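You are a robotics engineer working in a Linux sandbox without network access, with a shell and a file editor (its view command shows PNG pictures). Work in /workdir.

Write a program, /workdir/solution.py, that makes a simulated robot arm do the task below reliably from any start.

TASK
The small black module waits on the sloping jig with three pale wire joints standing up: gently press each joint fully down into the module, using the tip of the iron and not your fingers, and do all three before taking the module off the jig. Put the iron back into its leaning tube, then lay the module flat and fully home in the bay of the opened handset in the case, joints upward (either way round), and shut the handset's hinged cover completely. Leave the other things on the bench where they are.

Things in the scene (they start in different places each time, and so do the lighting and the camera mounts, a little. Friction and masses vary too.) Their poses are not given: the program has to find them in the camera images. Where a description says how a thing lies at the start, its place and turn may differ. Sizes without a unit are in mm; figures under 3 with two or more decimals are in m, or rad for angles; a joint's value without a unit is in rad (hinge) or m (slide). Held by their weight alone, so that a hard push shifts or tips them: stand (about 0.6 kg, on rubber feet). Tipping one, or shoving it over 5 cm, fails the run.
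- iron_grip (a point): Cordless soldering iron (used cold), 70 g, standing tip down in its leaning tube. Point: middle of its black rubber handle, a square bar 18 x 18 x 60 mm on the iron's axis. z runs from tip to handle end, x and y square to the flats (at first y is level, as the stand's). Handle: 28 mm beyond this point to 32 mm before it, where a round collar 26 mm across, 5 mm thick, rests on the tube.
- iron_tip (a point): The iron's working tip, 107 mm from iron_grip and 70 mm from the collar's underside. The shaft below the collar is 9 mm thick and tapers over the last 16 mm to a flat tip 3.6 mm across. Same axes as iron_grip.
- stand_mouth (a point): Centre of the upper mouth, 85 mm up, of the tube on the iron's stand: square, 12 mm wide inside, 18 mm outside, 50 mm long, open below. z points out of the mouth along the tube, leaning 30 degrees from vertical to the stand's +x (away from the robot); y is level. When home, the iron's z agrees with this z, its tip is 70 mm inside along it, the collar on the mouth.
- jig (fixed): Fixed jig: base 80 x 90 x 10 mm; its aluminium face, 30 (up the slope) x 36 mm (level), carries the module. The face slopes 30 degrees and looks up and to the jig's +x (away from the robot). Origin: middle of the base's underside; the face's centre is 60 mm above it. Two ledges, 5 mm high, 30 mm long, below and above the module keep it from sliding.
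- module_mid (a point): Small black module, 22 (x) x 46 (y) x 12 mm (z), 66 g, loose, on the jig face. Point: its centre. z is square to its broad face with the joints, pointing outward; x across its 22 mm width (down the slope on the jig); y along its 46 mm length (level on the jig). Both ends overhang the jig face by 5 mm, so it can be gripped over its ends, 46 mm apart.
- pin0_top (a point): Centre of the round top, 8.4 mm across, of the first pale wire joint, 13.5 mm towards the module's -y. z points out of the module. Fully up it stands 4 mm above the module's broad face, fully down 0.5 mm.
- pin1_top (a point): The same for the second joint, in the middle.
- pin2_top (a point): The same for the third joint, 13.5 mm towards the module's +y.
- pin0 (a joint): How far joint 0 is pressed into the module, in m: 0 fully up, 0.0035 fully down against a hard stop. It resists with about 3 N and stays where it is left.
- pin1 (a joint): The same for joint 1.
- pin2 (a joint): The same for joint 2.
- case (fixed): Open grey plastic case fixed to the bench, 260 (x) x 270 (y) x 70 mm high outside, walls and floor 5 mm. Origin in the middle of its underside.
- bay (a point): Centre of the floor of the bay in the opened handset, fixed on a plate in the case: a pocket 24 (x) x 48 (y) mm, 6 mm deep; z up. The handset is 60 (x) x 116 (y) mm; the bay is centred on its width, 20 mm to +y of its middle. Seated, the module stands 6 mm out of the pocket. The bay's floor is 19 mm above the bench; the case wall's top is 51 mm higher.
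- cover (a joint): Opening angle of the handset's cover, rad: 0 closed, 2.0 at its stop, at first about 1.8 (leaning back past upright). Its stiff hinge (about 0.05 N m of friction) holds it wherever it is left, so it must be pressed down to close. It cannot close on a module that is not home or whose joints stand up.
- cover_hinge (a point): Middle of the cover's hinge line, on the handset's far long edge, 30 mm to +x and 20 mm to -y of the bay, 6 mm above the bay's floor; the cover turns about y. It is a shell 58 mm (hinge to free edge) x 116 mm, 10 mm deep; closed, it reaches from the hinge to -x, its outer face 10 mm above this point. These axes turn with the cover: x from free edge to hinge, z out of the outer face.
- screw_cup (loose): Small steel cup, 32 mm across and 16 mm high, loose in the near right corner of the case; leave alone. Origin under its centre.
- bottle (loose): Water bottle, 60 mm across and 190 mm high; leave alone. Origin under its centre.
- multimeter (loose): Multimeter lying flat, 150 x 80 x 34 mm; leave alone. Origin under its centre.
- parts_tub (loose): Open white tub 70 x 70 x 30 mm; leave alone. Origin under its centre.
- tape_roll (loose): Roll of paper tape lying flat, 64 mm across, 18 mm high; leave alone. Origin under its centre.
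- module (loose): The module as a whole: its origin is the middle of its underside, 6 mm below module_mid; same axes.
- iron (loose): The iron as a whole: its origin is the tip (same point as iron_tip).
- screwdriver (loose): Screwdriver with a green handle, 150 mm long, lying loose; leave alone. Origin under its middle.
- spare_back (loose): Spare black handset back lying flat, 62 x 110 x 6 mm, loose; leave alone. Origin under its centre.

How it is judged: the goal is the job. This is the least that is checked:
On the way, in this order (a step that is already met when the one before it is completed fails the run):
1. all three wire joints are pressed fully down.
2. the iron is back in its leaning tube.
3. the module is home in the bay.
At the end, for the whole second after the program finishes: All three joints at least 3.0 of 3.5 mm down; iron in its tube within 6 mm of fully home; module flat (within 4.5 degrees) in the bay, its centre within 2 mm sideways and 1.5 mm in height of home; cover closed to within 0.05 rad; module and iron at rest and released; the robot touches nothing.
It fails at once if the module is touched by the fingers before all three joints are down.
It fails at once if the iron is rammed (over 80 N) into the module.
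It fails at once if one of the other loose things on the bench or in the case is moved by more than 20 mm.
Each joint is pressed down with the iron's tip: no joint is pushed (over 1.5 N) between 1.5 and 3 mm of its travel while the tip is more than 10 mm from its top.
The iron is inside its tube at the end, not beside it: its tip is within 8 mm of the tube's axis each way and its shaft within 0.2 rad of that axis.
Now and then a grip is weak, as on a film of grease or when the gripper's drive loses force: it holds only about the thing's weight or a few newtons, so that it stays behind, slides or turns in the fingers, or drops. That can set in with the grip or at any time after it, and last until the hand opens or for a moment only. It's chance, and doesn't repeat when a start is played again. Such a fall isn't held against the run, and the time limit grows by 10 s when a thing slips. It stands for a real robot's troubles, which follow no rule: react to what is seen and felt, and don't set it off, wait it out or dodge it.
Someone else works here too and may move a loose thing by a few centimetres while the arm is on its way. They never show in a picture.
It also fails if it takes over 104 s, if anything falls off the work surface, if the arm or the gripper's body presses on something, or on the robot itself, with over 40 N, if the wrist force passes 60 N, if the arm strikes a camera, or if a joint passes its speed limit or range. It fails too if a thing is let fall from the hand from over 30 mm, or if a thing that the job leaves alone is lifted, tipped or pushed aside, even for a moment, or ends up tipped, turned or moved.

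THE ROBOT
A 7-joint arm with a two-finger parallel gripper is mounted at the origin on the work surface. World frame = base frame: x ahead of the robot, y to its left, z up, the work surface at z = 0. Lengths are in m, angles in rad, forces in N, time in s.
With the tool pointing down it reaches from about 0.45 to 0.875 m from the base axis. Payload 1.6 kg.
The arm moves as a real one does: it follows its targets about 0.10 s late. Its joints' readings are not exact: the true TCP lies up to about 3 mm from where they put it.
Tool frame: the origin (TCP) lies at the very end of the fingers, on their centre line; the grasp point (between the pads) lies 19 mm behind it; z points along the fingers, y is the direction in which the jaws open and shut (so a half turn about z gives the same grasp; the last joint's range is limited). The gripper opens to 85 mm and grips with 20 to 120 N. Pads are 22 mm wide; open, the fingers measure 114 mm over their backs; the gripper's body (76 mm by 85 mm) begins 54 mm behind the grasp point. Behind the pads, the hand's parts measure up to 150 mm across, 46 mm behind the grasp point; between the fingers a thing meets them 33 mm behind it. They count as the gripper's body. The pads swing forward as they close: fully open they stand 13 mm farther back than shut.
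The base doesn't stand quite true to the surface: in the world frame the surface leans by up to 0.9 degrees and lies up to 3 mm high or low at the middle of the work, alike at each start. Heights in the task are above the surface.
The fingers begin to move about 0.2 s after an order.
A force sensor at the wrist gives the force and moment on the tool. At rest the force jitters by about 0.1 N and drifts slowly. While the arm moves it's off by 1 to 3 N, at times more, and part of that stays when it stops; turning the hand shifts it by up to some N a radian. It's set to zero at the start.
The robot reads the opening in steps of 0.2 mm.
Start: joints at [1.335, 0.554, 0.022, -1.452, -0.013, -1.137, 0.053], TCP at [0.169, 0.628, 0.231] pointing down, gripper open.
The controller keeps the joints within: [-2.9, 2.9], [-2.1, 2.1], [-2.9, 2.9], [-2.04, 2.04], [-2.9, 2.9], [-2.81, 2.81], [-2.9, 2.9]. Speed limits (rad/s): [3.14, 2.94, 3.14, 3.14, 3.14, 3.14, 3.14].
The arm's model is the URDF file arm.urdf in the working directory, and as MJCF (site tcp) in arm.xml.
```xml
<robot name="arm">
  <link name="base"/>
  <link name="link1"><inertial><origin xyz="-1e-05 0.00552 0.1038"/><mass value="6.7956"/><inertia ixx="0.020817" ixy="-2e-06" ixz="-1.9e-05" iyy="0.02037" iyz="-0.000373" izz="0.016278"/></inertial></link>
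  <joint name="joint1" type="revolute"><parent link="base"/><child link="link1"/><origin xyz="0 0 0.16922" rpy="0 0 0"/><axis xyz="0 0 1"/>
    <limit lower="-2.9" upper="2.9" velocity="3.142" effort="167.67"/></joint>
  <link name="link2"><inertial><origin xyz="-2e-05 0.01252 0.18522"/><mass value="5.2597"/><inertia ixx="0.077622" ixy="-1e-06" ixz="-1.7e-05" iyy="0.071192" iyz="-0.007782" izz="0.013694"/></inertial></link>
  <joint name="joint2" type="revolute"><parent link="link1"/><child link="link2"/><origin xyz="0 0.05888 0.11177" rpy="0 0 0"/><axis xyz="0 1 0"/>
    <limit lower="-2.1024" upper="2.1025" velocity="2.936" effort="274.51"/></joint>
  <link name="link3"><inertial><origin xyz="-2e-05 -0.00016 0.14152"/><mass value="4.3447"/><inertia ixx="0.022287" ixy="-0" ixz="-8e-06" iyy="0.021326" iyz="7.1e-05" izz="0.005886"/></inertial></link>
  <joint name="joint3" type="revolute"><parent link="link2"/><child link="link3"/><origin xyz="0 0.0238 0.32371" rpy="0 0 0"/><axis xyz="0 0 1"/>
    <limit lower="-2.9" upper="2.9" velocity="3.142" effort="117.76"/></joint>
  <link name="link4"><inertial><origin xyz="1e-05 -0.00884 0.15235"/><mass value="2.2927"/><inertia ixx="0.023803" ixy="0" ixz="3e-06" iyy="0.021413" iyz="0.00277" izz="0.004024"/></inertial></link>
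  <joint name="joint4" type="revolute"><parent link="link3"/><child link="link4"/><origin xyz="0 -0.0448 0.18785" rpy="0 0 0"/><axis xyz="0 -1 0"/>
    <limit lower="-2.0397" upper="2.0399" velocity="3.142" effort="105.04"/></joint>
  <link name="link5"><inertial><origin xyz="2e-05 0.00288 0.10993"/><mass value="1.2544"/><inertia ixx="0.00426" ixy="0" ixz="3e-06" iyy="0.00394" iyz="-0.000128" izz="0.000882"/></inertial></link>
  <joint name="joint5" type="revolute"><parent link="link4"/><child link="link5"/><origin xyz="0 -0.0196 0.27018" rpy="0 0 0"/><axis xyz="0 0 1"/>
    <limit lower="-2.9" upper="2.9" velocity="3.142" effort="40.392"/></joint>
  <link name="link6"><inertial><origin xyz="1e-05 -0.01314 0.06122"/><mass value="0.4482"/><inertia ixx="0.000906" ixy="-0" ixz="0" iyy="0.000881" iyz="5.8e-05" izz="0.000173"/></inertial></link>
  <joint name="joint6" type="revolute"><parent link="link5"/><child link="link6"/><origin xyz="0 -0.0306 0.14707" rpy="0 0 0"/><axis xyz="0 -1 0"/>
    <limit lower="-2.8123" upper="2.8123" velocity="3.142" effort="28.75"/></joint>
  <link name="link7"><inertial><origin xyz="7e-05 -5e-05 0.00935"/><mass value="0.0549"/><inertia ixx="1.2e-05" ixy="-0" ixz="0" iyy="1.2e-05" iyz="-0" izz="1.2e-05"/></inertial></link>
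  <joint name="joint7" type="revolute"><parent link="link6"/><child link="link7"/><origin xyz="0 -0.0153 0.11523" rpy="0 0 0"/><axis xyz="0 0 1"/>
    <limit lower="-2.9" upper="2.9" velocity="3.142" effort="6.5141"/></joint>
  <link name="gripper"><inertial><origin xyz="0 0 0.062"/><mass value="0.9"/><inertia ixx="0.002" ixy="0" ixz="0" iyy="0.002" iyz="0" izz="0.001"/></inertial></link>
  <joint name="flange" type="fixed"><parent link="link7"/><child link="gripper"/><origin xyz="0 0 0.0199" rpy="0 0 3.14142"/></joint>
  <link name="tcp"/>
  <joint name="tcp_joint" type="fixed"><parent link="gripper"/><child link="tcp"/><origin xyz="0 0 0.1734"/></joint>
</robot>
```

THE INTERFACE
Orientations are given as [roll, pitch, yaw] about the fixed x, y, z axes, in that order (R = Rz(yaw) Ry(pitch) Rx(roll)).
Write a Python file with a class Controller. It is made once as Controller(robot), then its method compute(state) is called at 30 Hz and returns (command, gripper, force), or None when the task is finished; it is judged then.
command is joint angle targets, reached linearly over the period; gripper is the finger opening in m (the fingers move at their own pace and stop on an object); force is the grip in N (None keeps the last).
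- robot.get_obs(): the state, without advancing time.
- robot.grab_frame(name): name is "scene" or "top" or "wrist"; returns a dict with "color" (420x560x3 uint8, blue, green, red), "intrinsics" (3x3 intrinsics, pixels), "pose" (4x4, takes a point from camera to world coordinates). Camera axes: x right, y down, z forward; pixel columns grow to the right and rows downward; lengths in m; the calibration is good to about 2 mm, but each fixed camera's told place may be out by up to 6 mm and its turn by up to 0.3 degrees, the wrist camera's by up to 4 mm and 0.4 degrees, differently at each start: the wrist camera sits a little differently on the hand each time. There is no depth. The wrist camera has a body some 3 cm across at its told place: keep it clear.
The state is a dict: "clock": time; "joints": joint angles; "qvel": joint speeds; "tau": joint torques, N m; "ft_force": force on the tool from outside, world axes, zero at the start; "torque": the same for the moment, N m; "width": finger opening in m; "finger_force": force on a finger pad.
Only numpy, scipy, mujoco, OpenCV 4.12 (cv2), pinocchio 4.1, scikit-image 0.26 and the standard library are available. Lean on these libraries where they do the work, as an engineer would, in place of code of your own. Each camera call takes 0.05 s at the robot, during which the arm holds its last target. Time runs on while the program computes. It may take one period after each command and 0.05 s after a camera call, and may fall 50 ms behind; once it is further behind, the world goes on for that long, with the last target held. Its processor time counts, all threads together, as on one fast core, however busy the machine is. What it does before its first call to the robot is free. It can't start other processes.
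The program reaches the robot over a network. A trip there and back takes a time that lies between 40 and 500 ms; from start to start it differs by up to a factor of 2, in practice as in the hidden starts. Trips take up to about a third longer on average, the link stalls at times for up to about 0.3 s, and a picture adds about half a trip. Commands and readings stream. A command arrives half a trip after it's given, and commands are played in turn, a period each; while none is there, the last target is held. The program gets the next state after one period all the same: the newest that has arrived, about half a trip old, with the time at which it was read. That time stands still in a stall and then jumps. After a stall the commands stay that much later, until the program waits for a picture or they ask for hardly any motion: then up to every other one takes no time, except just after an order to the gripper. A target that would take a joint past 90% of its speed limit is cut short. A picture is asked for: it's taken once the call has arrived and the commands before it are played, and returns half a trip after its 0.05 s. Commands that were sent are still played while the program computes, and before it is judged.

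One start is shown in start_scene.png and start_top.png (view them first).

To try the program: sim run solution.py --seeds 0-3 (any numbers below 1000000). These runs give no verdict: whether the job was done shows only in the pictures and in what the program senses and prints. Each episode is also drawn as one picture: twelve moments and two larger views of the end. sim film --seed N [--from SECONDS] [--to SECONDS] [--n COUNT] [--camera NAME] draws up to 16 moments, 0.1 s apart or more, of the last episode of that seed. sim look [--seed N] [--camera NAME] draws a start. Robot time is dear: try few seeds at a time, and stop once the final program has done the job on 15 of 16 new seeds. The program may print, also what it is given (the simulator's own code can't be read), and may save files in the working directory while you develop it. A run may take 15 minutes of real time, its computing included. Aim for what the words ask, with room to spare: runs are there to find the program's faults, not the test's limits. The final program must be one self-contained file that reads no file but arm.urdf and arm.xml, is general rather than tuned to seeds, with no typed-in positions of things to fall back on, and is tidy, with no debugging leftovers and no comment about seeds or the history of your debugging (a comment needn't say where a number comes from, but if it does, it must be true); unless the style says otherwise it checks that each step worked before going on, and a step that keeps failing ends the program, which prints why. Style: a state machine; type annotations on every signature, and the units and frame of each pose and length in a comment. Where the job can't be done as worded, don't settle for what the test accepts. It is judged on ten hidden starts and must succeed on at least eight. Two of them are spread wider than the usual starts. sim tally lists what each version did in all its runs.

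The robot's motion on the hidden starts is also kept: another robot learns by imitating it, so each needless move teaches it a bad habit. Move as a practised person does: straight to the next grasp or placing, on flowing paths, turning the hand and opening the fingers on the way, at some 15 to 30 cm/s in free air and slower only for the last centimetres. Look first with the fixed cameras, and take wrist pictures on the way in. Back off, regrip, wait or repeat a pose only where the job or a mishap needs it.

View /workdir/start_scene.png

View /workdir/start_top.png

```bash
cd /workdir; ls -la; cat arm.xml; sim --help; sim run --help; sim look --help; sim film --help; nproc
```

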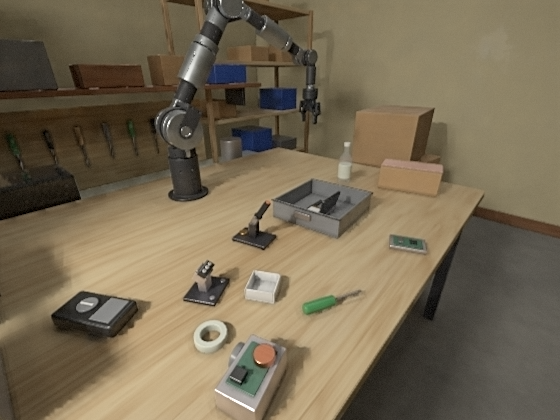

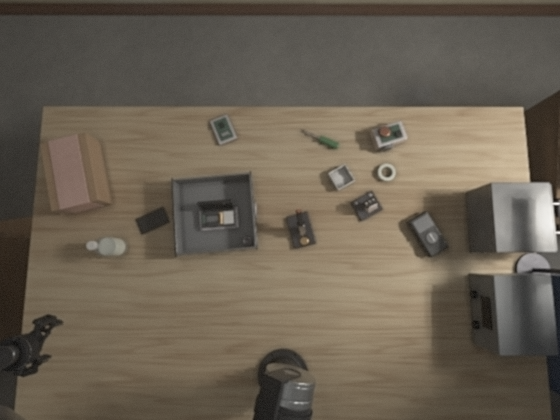

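```text
total 600
drwxr-xr-x  3 agent agent   4096 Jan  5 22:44 .
drwxr-xr-x 23 root  root    4096 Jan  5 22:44 ..
-rw-r--r--  1 agent agent   3477 Jan  1  1970 arm.urdf
-rw-r--r--  1 agent agent   2410 Jan  1  1970 arm.xml
drwxr-xr-x  2 agent agent   4096 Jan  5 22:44 pics
-rw-r--r--  1 agent agent 315206 Jan  1  1970 start_scene.png
-rw-r--r--  1 agent agent 276634 Jan  1  1970 start_top.png
<mujoco model="arm">
  <compiler angle="radian" eulerseq="XYZ"/>
  <worldbody>
    <body name="link1" pos="0 0 0.16922" euler="0 0 0">
      <joint name="joint1" axis="0 0 1" range="-2.9 2.9" armature="4.33"/>
      <inertial pos="-1e-05 0.00552 0.1038" mass="6.7956" fullinertia="0.020817 0.02037 0.016278 -2e-06 -1.9e-05 -0.000373"/>
      <body name="link2" pos="0 0.05888 0.11177" euler="0 0 0">
        <joint name="joint2" axis="0 1 0" range="-2.1024 2.1025" armature="11.4"/>
        <inertial pos="-2e-05 0.01252 0.18522" mass="5.2597" fullinertia="0.077622 0.071192 0.013694 -1e-06 -1.7e-05 -0.007782"/>
        <body name="link3" pos="0 0.0238 0.32371" euler="0 0 0">
          <joint name="joint3" axis="0 0 1" range="-2.9 2.9" armature="2.45"/>
          <inertial pos="-2e-05 -0.00016 0.14152" mass="4.3447" fullinertia="0.022287 0.021326 0.005886 -0 -8e-06 7.1e-05"/>
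          <body name="link4" pos="0 -0.0448 0.18785" euler="0 0 0">
            <joint name="joint4" axis="0 -1 0" range="-2.0397 2.0399" armature="1.44"/>
            <inertial pos="1e-05 -0.00884 0.15235" mass="2.2927" fullinertia="0.023803 0.021413 0.004024 0 3e-06 0.00277"/>
            <body name="link5" pos="0 -0.0196 0.27018" euler="0 0 0">
              <joint name="joint5" axis="0 0 1" range="-2.9 2.9" armature="0.247"/>
              <inertial pos="2e-05 0.00288 0.10993" mass="1.2544" fullinertia="0.00426 0.00394 0.000882 0 3e-06 -0.000128"/>
              <body name="link6" pos="0 -0.0306 0.14707" euler="0 0 0">
                <joint name="joint6" axis="0 -1 0" range="-2.8123 2.8123" armature="0.15"/>
                <inertial pos="1e-05 -0.01314 0.06122" mass="0.4482" fullinertia="0.000906 0.000881 0.000173 -0 0 5.8e-05"/>
                <body name="link7" pos="0 -0.0153 0.11523" euler="0 0 0">
                  <joint name="joint7" axis="0 0 1" range="-2.9 2.9" armature="0.0121"/>
                  <inertial pos="7e-05 -5e-05 0.00935" mass="0.0549" fullinertia="1.2e-05 1.2e-05 1.2e-05 -0 0 -0"/>
                  <body name="gripper" pos="0 0 0.0199" euler="0 0 3.14142">
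                    <inertial pos="0 0 0.062" mass="0.9" diaginertia="0.002 0.002 0.001"/>
                    <site name="tcp" pos="0 0 0.1734"/>
                  </body>
                </body>
              </body>
            </body>
          </body>
        </body>
      </body>
    </body>
  </worldbody>
</mujoco>usage: sim [-h] {run,look,film,tally} ...

positional arguments:
  {run,look,film,tally}

options:
  -h, --help            show this help message and exit
usage: sim run [-h] [--seeds SEEDS] [--film] program

positional arguments:
  program

options:
  -h, --help     show this help message and exit
  --seeds SEEDS
  --film
usage: sim look [-h] [--seed SEED] [--camera CAMERA]

options:
  -h, --help       show this help message and exit
  --seed SEED
  --camera CAMERA
usage: sim film [-h] [--seed SEED] [--from START] [--to STOP] [--n N]
                [--camera CAMERA]

options:
  -h, --help       show this help message and exit
  --seed SEED
  --from START
  --to STOP
  --n N
  --camera CAMERA
4
```

```bash
cd /workdir; ls -la . pics; sim tally; for s in 1 2 3; do sim look --seed $s; done; sim look --seed 1 --camera wrist; ls pics; python -c "import matplotlib; print(matplotlib.__version__)"; python -V
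```

```text
.:
total 600
drwxr-xr-x  3 agent agent   4096 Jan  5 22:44 .
drwxr-xr-x 23 root  root    4096 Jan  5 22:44 ..
-rw-r--r--  1 agent agent   3477 Jan  1  1970 arm.urdf
-rw-r--r--  1 agent agent   2410 Jan  1  1970 arm.xml
drwxr-xr-x  2 agent agent   4096 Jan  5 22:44 pics
-rw-r--r--  1 agent agent 315206 Jan  1  1970 start_scene.png
-rw-r--r--  1 agent agent 276634 Jan  1  1970 start_top.png

pics:
total 8
drwxr-xr-x 2 agent agent 4096 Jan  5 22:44 .
drwxr-xr-x 3 agent agent 4096 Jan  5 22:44 ..
no runs yet
picture: /workdir/pics/look_1.png
picture: /workdir/pics/look_2.png
picture: /workdir/pics/look_3.png
picture: /workdir/pics/look_4.png
look_1.png
look_2.png
look_3.png
look_4.png
Python 3.13.15
Traceback (most recent call last):
  File "<string>", line 1, in <module>
    import matplotlib; print(matplotlib.__version__)
    ^^^^^^^^^^^^^^^^^
ModuleNotFoundError: No module named 'matplotlib'
```

View /workdir/pics/look_1.png

View /workdir/pics/look_2.png

View /workdir/pics/look_4.png

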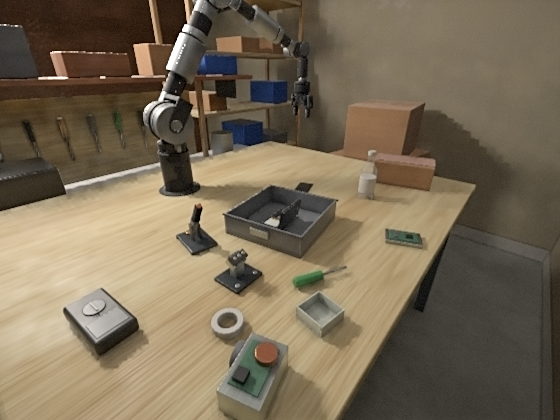

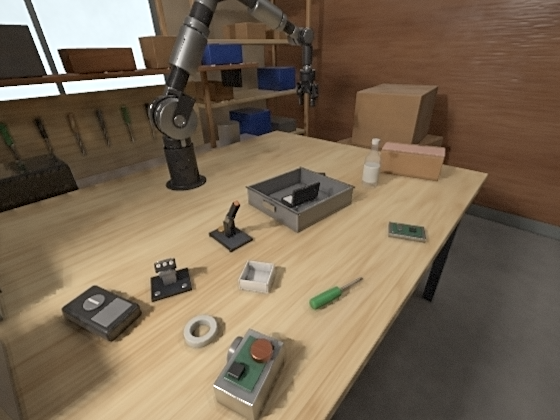

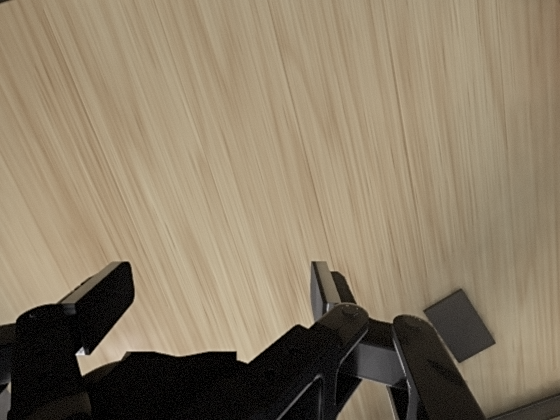

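```bash
cd /workdir; mkdir -p data dev; cat > dev/probe0.py <<'E'
import numpy as np, pickle, time, os
class Controller:
    def __init__(s, robot):
        s.r=robot; s.n=0
    def compute(s, st):
        d={}
        for c in ("scene","top","wrist"):
            t=s.r.get_obs()["clock"]
            d[c]=s.r.grab_frame(c)
            print(c, t, s.r.get_obs()["clock"])
        d["st"]=st
        k=0
        while os.path.exists(f"/workdir/data/start_{k}.pkl"): k+=1
        pickle.dump(d,open(f"/workdir/data/start_{k}.pkl","wb"))
        print("saved",k)
        return None
E
sim run dev/probe0.py --seeds 0; ls data pics
```

```text
seed 0: ran (2.18 s)
  peaks (forces smoothed over 0.04 s; joint_speed as a share of its limit): {'wrist_N': 0.02, 'joint_speed': 0.0}
  printed:
    scene 0.0 0.2
    top 0.2 0.525
    wrist 0.525 0.8083
    saved 0
1 run
data:
start_0.pkl

pics:
look_1.png
look_2.png
look_3.png
look_4.png
```

```bash
cd /workdir; for s in $(seq 1 15); do sim run dev/probe0.py --seeds $s | grep -E "wrist 0|wrist 1|saved"; done; cat > dev/k.py <<'E'
import numpy as np, mujoco, pickle, cv2
np.set_printoptions(precision=4,suppress=True,linewidth=160)
m=mujoco.MjModel.from_xml_path('/workdir/arm.xml'); dd=mujoco.MjData(m)
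def fk(q):
    dd.qpos[:]=q; mujoco.mj_kinematics(m,dd); T=np.eye(4); T[:3,:3]=dd.site_xmat[0].reshape(3,3); T[:3,3]=dd.site_xpos[0]; return T
def load(k): return pickle.load(open(f'/workdir/data/start_{k}.pkl','rb'))
E
cd dev; python -c "
from k import *
for i in range(3):
  d=load(i)
  if i==0: print(d['st'], fk(d['st']['joints']))
  for c in ('scene','top','wrist'):
    print(c,np.array(d[c]['intrinsics']).ravel()); print(np.array(d[c]['pose']))
  print(np.linalg.inv(fk(d['st']['joints']))@d['wrist']['pose'])
"
```

```text
    wrist 0.3083 0.4917
    saved 1
    wrist 0.4667 0.7667
    saved 2
    wrist 0.4417 0.6833
    saved 3
    wrist 0.3167 0.5
    saved 4
    wrist 0.3917 0.5917
    saved 5
    wrist 0.425 0.6667
    saved 6
    wrist 0.3333 0.5167
    saved 7
    wrist 0.4917 0.8
    saved 8
    wrist 0.525 0.8667
    saved 9
    wrist 0.3333 0.525
    saved 10
    wrist 0.4917 0.7917
    saved 11
    wrist 0.4417 0.7417
    saved 12
    wrist 0.3333 0.5083
    saved 13
    wrist 0.425 0.65
    saved 14
    wrist 0.5 0.7667
    saved 15
{'clock': 0.0, 'joints': array([ 1.3352,  0.5544,  0.0225, -1.4525, -0.0129, -1.1366,  0.0528]), 'qvel': array([-0.0006, -0.0003, -0.0006,  0.0002,  0.0004,  0.0008,  0.0002]), 'tau': array([ -0.2665, -40.9095,  -1.7152,  12.7281,  -0.5417,   0.014 ,   0.0039]), 'ft_force': array([0., 0., 0.]), 'torque': array([-0.0031, -0.002 , -0.0047]), 'finger_force': 0.0, 'width': 0.08534} [[ 0.2606  0.9654 -0.0005  0.1693]
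 [ 0.9654 -0.2606 -0.0017  0.627 ]
 [-0.0018 -0.     -1.      0.2304]
 [ 0.      0.      0.      1.    ]]
scene [278.6794   0.     277.7441   0.     278.6794 208.9053   0.       0.       1.    ]
[[ 0.746   0.3258 -0.5809  1.035 ]
 [ 0.6659 -0.3754  0.6447 -0.5429]
 [-0.008  -0.8677 -0.497   0.501 ]
 [ 0.      0.      0.      1.    ]]
top [350.6339   0.     283.923    0.     350.6339 210.8533   0.       0.       1.    ]
[[-0.0073 -0.9867  0.1621  0.3809]
 [-0.9999  0.0056 -0.0109 -0.011 ]
 [ 0.0099 -0.1622 -0.9867  1.2225]
 [ 0.      0.      0.      1.    ]]
wrist [296.6448   0.     277.3455   0.     296.6448 209.6998   0.       0.       1.    ]
[[ 0.9654 -0.2505 -0.0721  0.2102]
 [-0.2606 -0.9286 -0.264   0.6877]
 [-0.0008  0.2736 -0.9618  0.373 ]
 [ 0.      0.      0.      1.    ]]
[[ 0.     -0.9623 -0.272   0.069 ]
 [ 1.      0.0002 -0.0007  0.0236]
 [ 0.0008 -0.272   0.9623 -0.1426]
 [ 0.      0.      0.      1.    ]]
scene [278.6794   0.     277.7441   0.     278.6794 208.9053   0.       0.       1.    ]
[[ 0.7592  0.294  -0.5806  1.0376]
 [ 0.6508 -0.3453  0.6762 -0.5646]
 [-0.0017 -0.8913 -0.4535  0.4628]
 [ 0.      0.      0.      1.    ]]
top [350.6339   0.     283.923    0.     350.6339 210.8533   0.       0.       1.    ]
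[[-0.0199 -0.9851  0.1706  0.3636]
 [-0.9998  0.0189 -0.0072 -0.0003]
 [ 0.0039 -0.1707 -0.9853  1.2436]
 [ 0.      0.      0.      1.    ]]
wrist [296.6448   0.     277.3455   0.     296.6448 209.6998   0.       0.       1.    ]
[[ 0.9654 -0.2505 -0.0721  0.2102]
 [-0.2606 -0.9286 -0.264   0.6877]
 [-0.0008  0.2736 -0.9618  0.373 ]
 [ 0.      0.      0.      1.    ]]
[[-0.     -0.9623 -0.272   0.069 ]
 [ 1.      0.0002 -0.0007  0.0236]
 [ 0.0008 -0.272   0.9623 -0.1427]
 [ 0.      0.      0.      1.    ]]
scene [278.6794   0.     277.7441   0.     278.6794 208.9053   0.       0.       1.    ]
[[ 0.737   0.3128 -0.5991  1.0542]
 [ 0.6751 -0.3825  0.6309 -0.5368]
 [-0.0318 -0.8694 -0.493   0.4866]
 [ 0.      0.      0.      1.    ]]
top [350.6339   0.     283.923    0.     350.6339 210.8533   0.       0.       1.    ]
[[ 0.0146 -0.986   0.1661  0.375 ]
 [-0.9993 -0.0203 -0.0326  0.0167]
 [ 0.0355 -0.1655 -0.9856  1.2486]
 [ 0.      0.      0.      1.    ]]
wrist [296.6448   0.     277.3455   0.     296.6448 209.6998   0.       0.       1.    ]
[[ 0.9654 -0.2505 -0.0721  0.2102]
 [-0.2606 -0.9286 -0.264   0.6877]
 [-0.0008  0.2736 -0.9618  0.373 ]
 [ 0.      0.      0.      1.    ]]
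[[-0.     -0.9623 -0.272   0.069 ]
 [ 1.      0.0002 -0.0008  0.0236]
 [ 0.0008 -0.272   0.9623 -0.1427]
 [ 0.      0.      0.      1.    ]]
```

```bash
cd /workdir/dev; cat >> k.py <<'E'
def proj(f,P):
    T=np.linalg.inv(f['pose']); p=np.asarray(P)@T[:3,:3].T+T[:3,3]; u=p@np.asarray(f['intrinsics']).T; return u[...,:2]/u[...,2:]
def rect(f,x0,x1,y0,y1,res,z=0):
    xs=np.arange(x1,x0,-res); ys=np.arange(y1,y0,-res)
    X,Y=np.meshgrid(xs,ys,indexing='ij'); u=proj(f,np.stack([X,Y,X*0+z],-1)).astype(np.float32)
    return cv2.remap(f['color'],u[...,0],u[...,1],cv2.INTER_CUBIC)
def grid(ims,n):
    while len(ims)%n: ims.append(ims[0]*0)
    return np.vstack([np.hstack(ims[i:i+n]) for i in range(0,len(ims),n)])
E
python -c "
from k import *
cv2.imwrite('../pics/a.png',grid([rect(load(i)['top'],.3,.9,-.55,.45,.0022,.01) for i in range(16)],4))
cv2.imwrite('../pics/b.png',grid([cv2.resize(load(i)['scene']['color'][150:330,120:400],None,fx=2.2,fy=2.2,interpolation=cv2.INTER_CUBIC) for i in range(9)],3))
"
```

View /workdir/pics/a.png

View /workdir/pics/b.png

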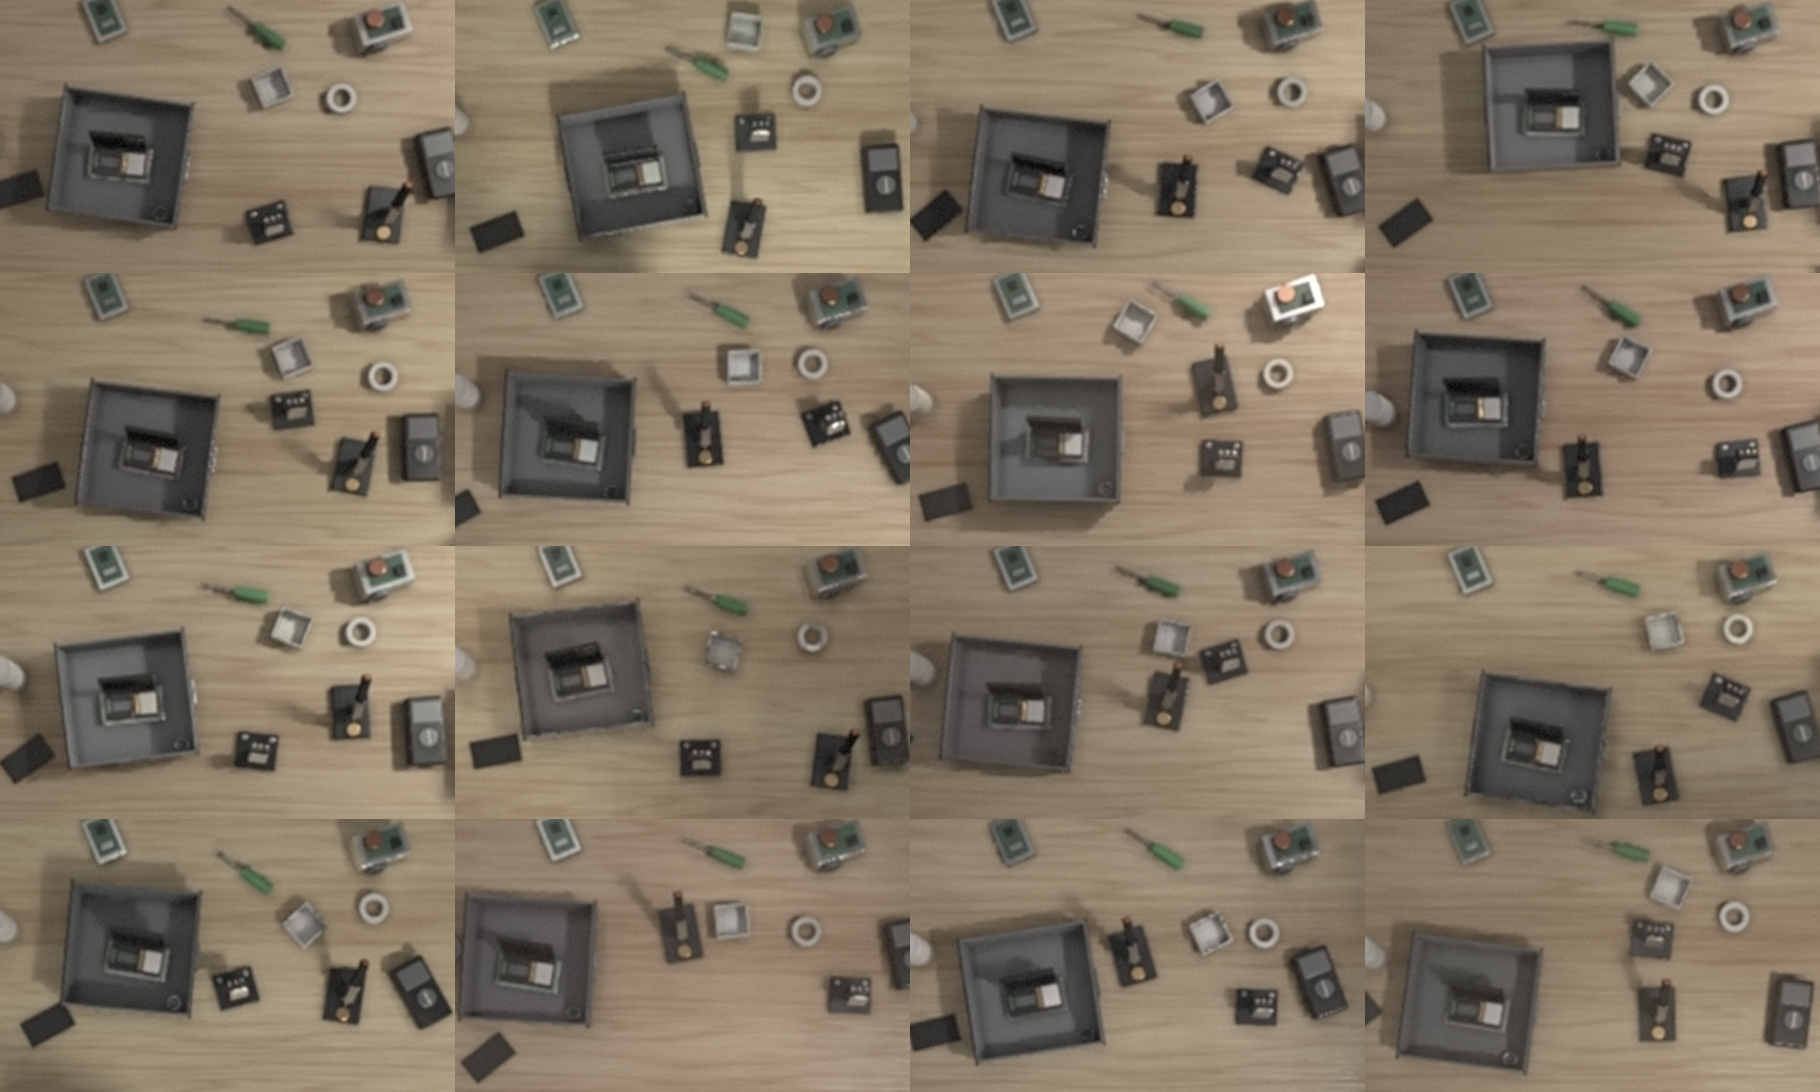

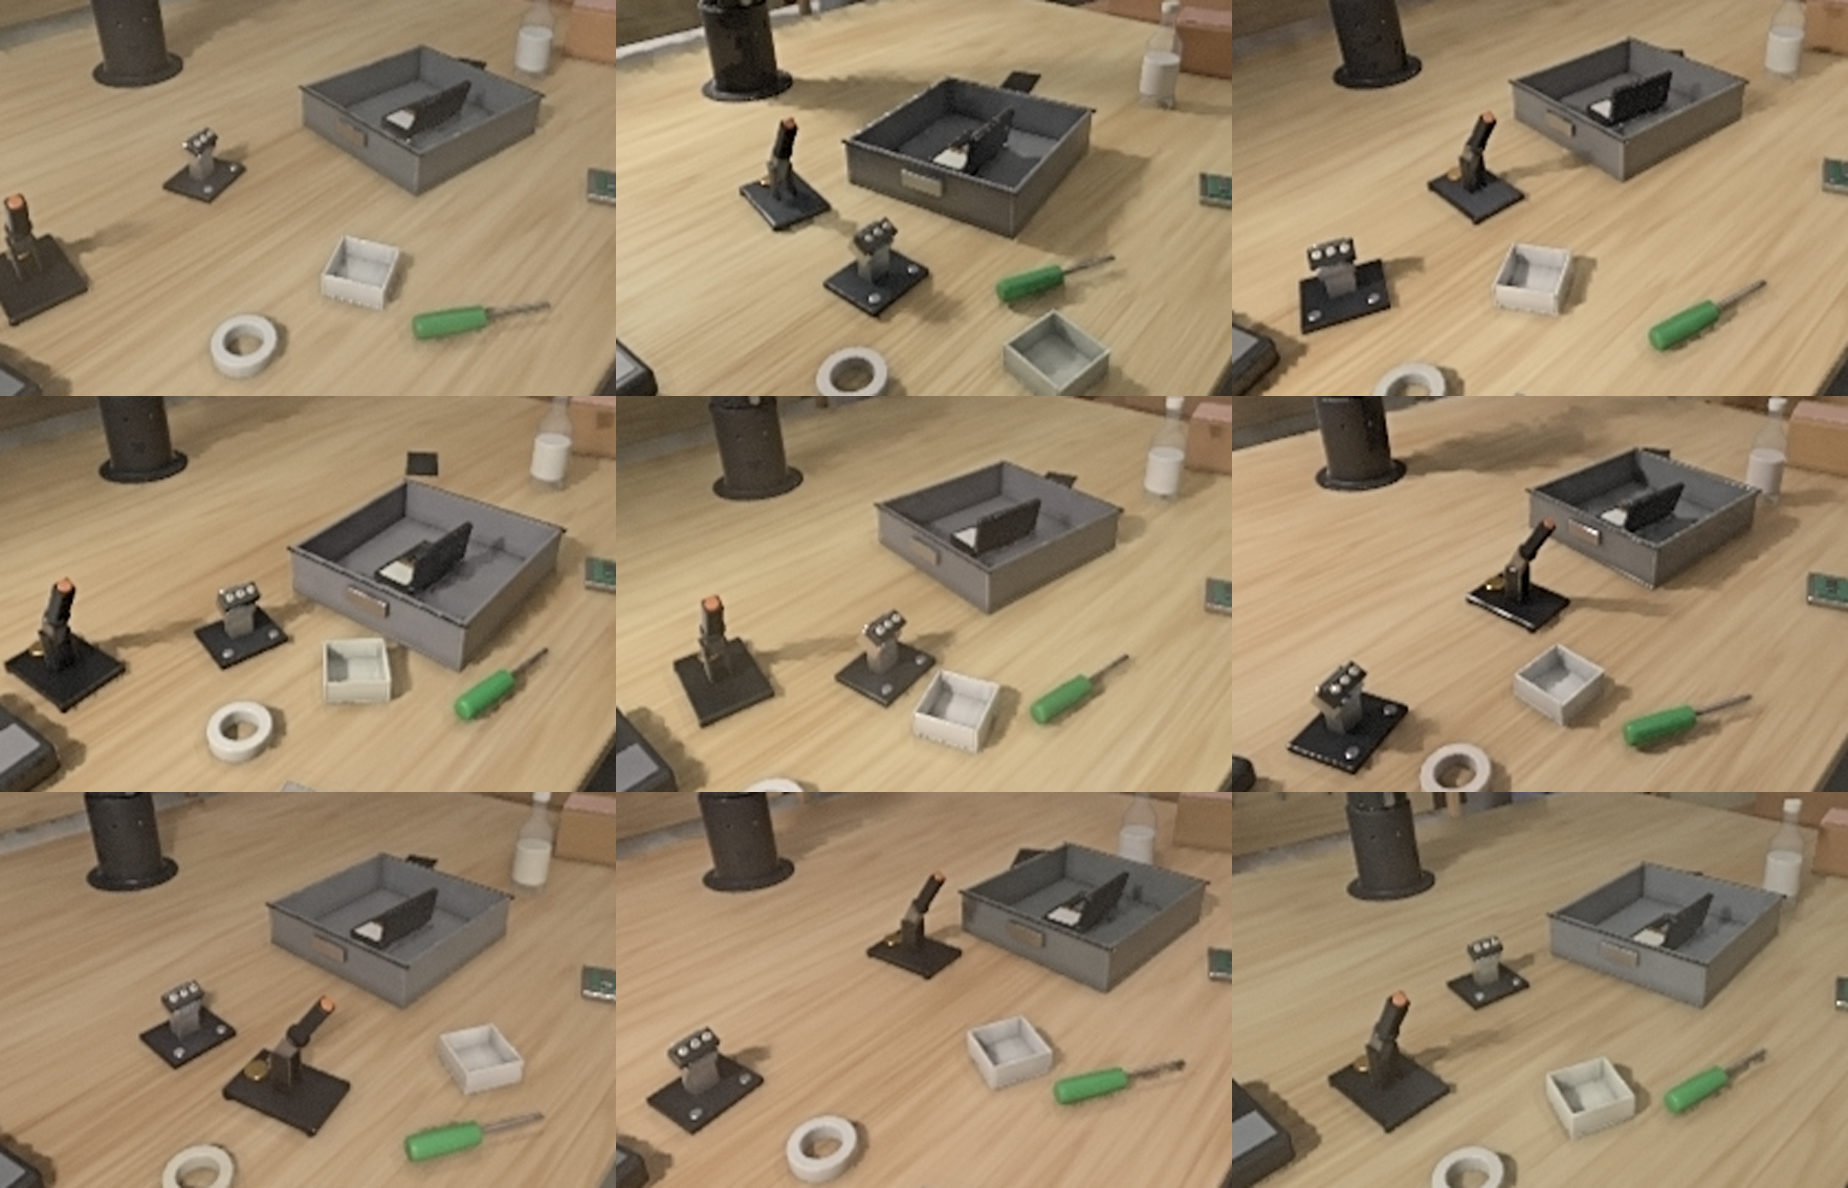

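```bash
cd /workdir/dev; cat > reach.py <<'E'
from k import *
from scipy.optimize import minimize
from scipy.spatial.transform import Rotation as Ro
D=np.diag([1.,-1,-1])
def pose(p,yaw,tilt,back=0):
    T=np.eye(4); T[:3,:3]=Ro.from_euler('ZY',[yaw,tilt]).as_matrix()@D; T[:3,3]=np.array(p)-back*T[:3,2]; return T
lim=np.array([2.9,2.1,2.9,2.04,2.9,2.81,2.9])-.04
def ik(T):
    q0=np.array([np.arctan2(T[1,3],T[0,3]),.55,0,-1.45,0,-1.14,0])
    def c(q):
        F=fk(q); return np.r_[F[:3,3]-T[:3,3],.3*Ro.from_matrix(F[:3,:3]@T[:3,:3].T).as_rotvec()]
    r=minimize(lambda q:q[2]**2*.1,q0,constraints={'type':'eq','fun':c},bounds=list(zip(-lim,lim)),method='SLSQP')
    return r.x,np.abs(c(r.x)).max()
if __name__=='__main__':
  for x in (.52,.5,.48,.46,.44,.42,.40): print(x,*ik(pose([x,0,.026],0,0)))
  for x in (.4,.66,.68,.70,.72,.74): print(x,*ik(pose([x,-.1,.074],0,.5236,.11)))
  print(*ik(pose([.43,-.4,.074],0.35,.5236,.11)))
E
python reach.py
cat > probe1.py <<'E'
import sys; sys.path.insert(0,'/workdir/dev')
from reach import *
views=[([.545,.2,.10],-.13,0,0),([.545,.2,.06],-.13,0,0),([.50,.2,.10],-.13,-.3,0),([.5,.1,.2],-.13,.2,0),
 ([.412,-.14,.075],.15,.5236,.13),([.412,-.14,.075],.15,.5236,.05),([.38,-.14,.13],.15,0,0),([.412,-.16,.12],1.4,0.5,0.02),([.45,-.3,.25],0,.5,0),
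 ([.46,-.39,.12],-.12,.5236,.17),([.46,-.39,.12],-.12,.5236,.08),([.40,-.39,.2],-.12,0,0),([.43,-.37,.12],1.45,.9,.07)]
Q=[ik(pose(*v))[0] for v in views]
class Controller:
    def __init__(s,r): s.r=r; s.g=s.run()
    def run(s):
        q=s.st['joints']; out=[]
        for i,qq in enumerate(Q+[Q[-1]]*0):
            n=int(max(20,np.abs(qq-q).max()*45))
            w=.085 if i not in(1,2,3) else (.046,.018,0)[i-1]
            for t in np.linspace(0,1,n): yield q+(qq-q)*(3*t*t-2*t**3),w,40
            q=qq
            for t in range(8): yield q,w,40
            f=s.r.grab_frame('wrist'); f['st']=s.r.get_obs(); f['cmd']=q; out.append(f)
            print(i,(fk(f['st']['joints'])-fk(q))[:3,3]*1e3,f['st']['ft_force'],f['st']['width'])
        pickle.dump(out,open('/workdir/data/p1.pkl','wb'))
    def compute(s,st):
        s.st=st; return next(s.g,None)
E
cd ..; sim run dev/probe1.py --seeds 0; cd dev; python -c "
from k import *
o=pickle.load(open('../data/p1.pkl','rb'))
cv2.imwrite('../pics/a.png',grid([f['color'] for i,f in enumerate(o) if i!=8],3))"
```

View /workdir/pics/a.png

```text
0.52 [ 0.0538  0.6373 -0.0008 -1.9631  0.001  -0.5412  0.0524] 2.9408574972368557e-07
0.5 [ 0.0954  0.6267 -0.0536 -2.      0.0636 -0.5165 -0.0032] 1.2604142350092999e-11
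0.48 [ 0.2286  0.652  -0.2318 -2.      0.2842 -0.5201 -0.2049] 4.37512835754794e-10
0.46 [ 0.3618  0.6967 -0.4185 -2.      0.5219 -0.5505 -0.4225] 1.1242681785539332e-09
0.44 [ 0.5025  0.7763 -0.6333 -2.      0.7865 -0.6258 -0.662 ] 3.190492259275146e-09
0.42 [ 0.6627  0.9508 -0.9292 -2.      1.1076 -0.8166 -0.9388] 1.1583650705304649e-10
0.4 [ 0.8602  1.5024 -1.4511 -2.      1.5547 -1.4402 -1.3261] 0.05756662071155828
0.4 [-0.1181  0.6107 -0.     -1.6505 -0.0598 -1.4013 -0.0921] 4.244063434022394e-11
0.66 [-0.083   1.1279  0.0001 -0.6012 -0.0444 -1.9343 -0.0875] 1.0780465575788156e-08
0.68 [-0.0812  1.2068 -0.     -0.4329 -0.0451 -2.0237 -0.0899] 4.556099994501572e-08
0.7 [-0.0794  1.3535  0.0002 -0.1143 -0.0491 -2.1956 -0.0972] 2.577561067779177e-07
0.72 [-0.2822  1.3401  1.7287 -0.279  -1.6541 -2.3465  0.0113] 0.006769104496119394
0.74 [-0.2828  1.3373  1.7355 -0.2789 -1.6438 -2.3456  0.0411] 0.02375034321882452
[-0.448   0.7544  0.     -1.4038 -0.3732 -1.3803 -0.652 ] 1.9223816202784683e-07
seed 0: ran (22.34 s)
  peaks (forces smoothed over 0.04 s; joint_speed as a share of its limit): {'wrist_N': 1.78, 'joint_speed': 0.34}
  printed:
    0 [0.2174 0.0714 0.157 ] [ 2.4847 -2.6693 -0.0546] 0.085
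    1 [-0.2368  0.1827 -0.3419] [ 2.3998 -2.7359 -0.1007] 0.04607
    2 [0.19   0.6963 0.0857] [ 1.9599 -2.7213  0.7139] 0.01802
    3 [-0.228  -0.3619 -0.4939] [ 2.0249 -2.7527 -0.6987] 0.0
    4 [0.2449 0.6502 0.1879] [ 1.8348 -2.1126 -1.3706] 0.085
    5 [0.3952 0.1122 0.0545] [ 1.6701 -2.1976 -1.4613] 0.085
    6 [-0.0507 -0.3499  0.052 ] [ 2.1957 -2.0369  0.0302] 0.085
    7 [0.0029 0.0693 0.0725] [-0.203  -0.6022 -1.4929] 0.085
    8 [-0.4113 -0.3397  0.1288] [ 1.7568 -2.5195 -1.2174] 0.085
    9 [0.4061 0.7684 0.4396] [ 2.0505 -2.5345 -1.4396] 0.085
    10 [ 0.3804 -0.129   0.1536] [ 1.8425 -2.9094 -1.247 ] 0.085
    11 [ 0.0149 -0.2526 -0.5514] [ 2.1973 -2.7692  0.3081] 0.085
    12 [ 0.255   0.3306 -0.3579] [-0.5175 -1.2757 -2.3168] 0.085
seed 0 drawn, picture: /workdir/pics/film_17_0.png
1 run
```

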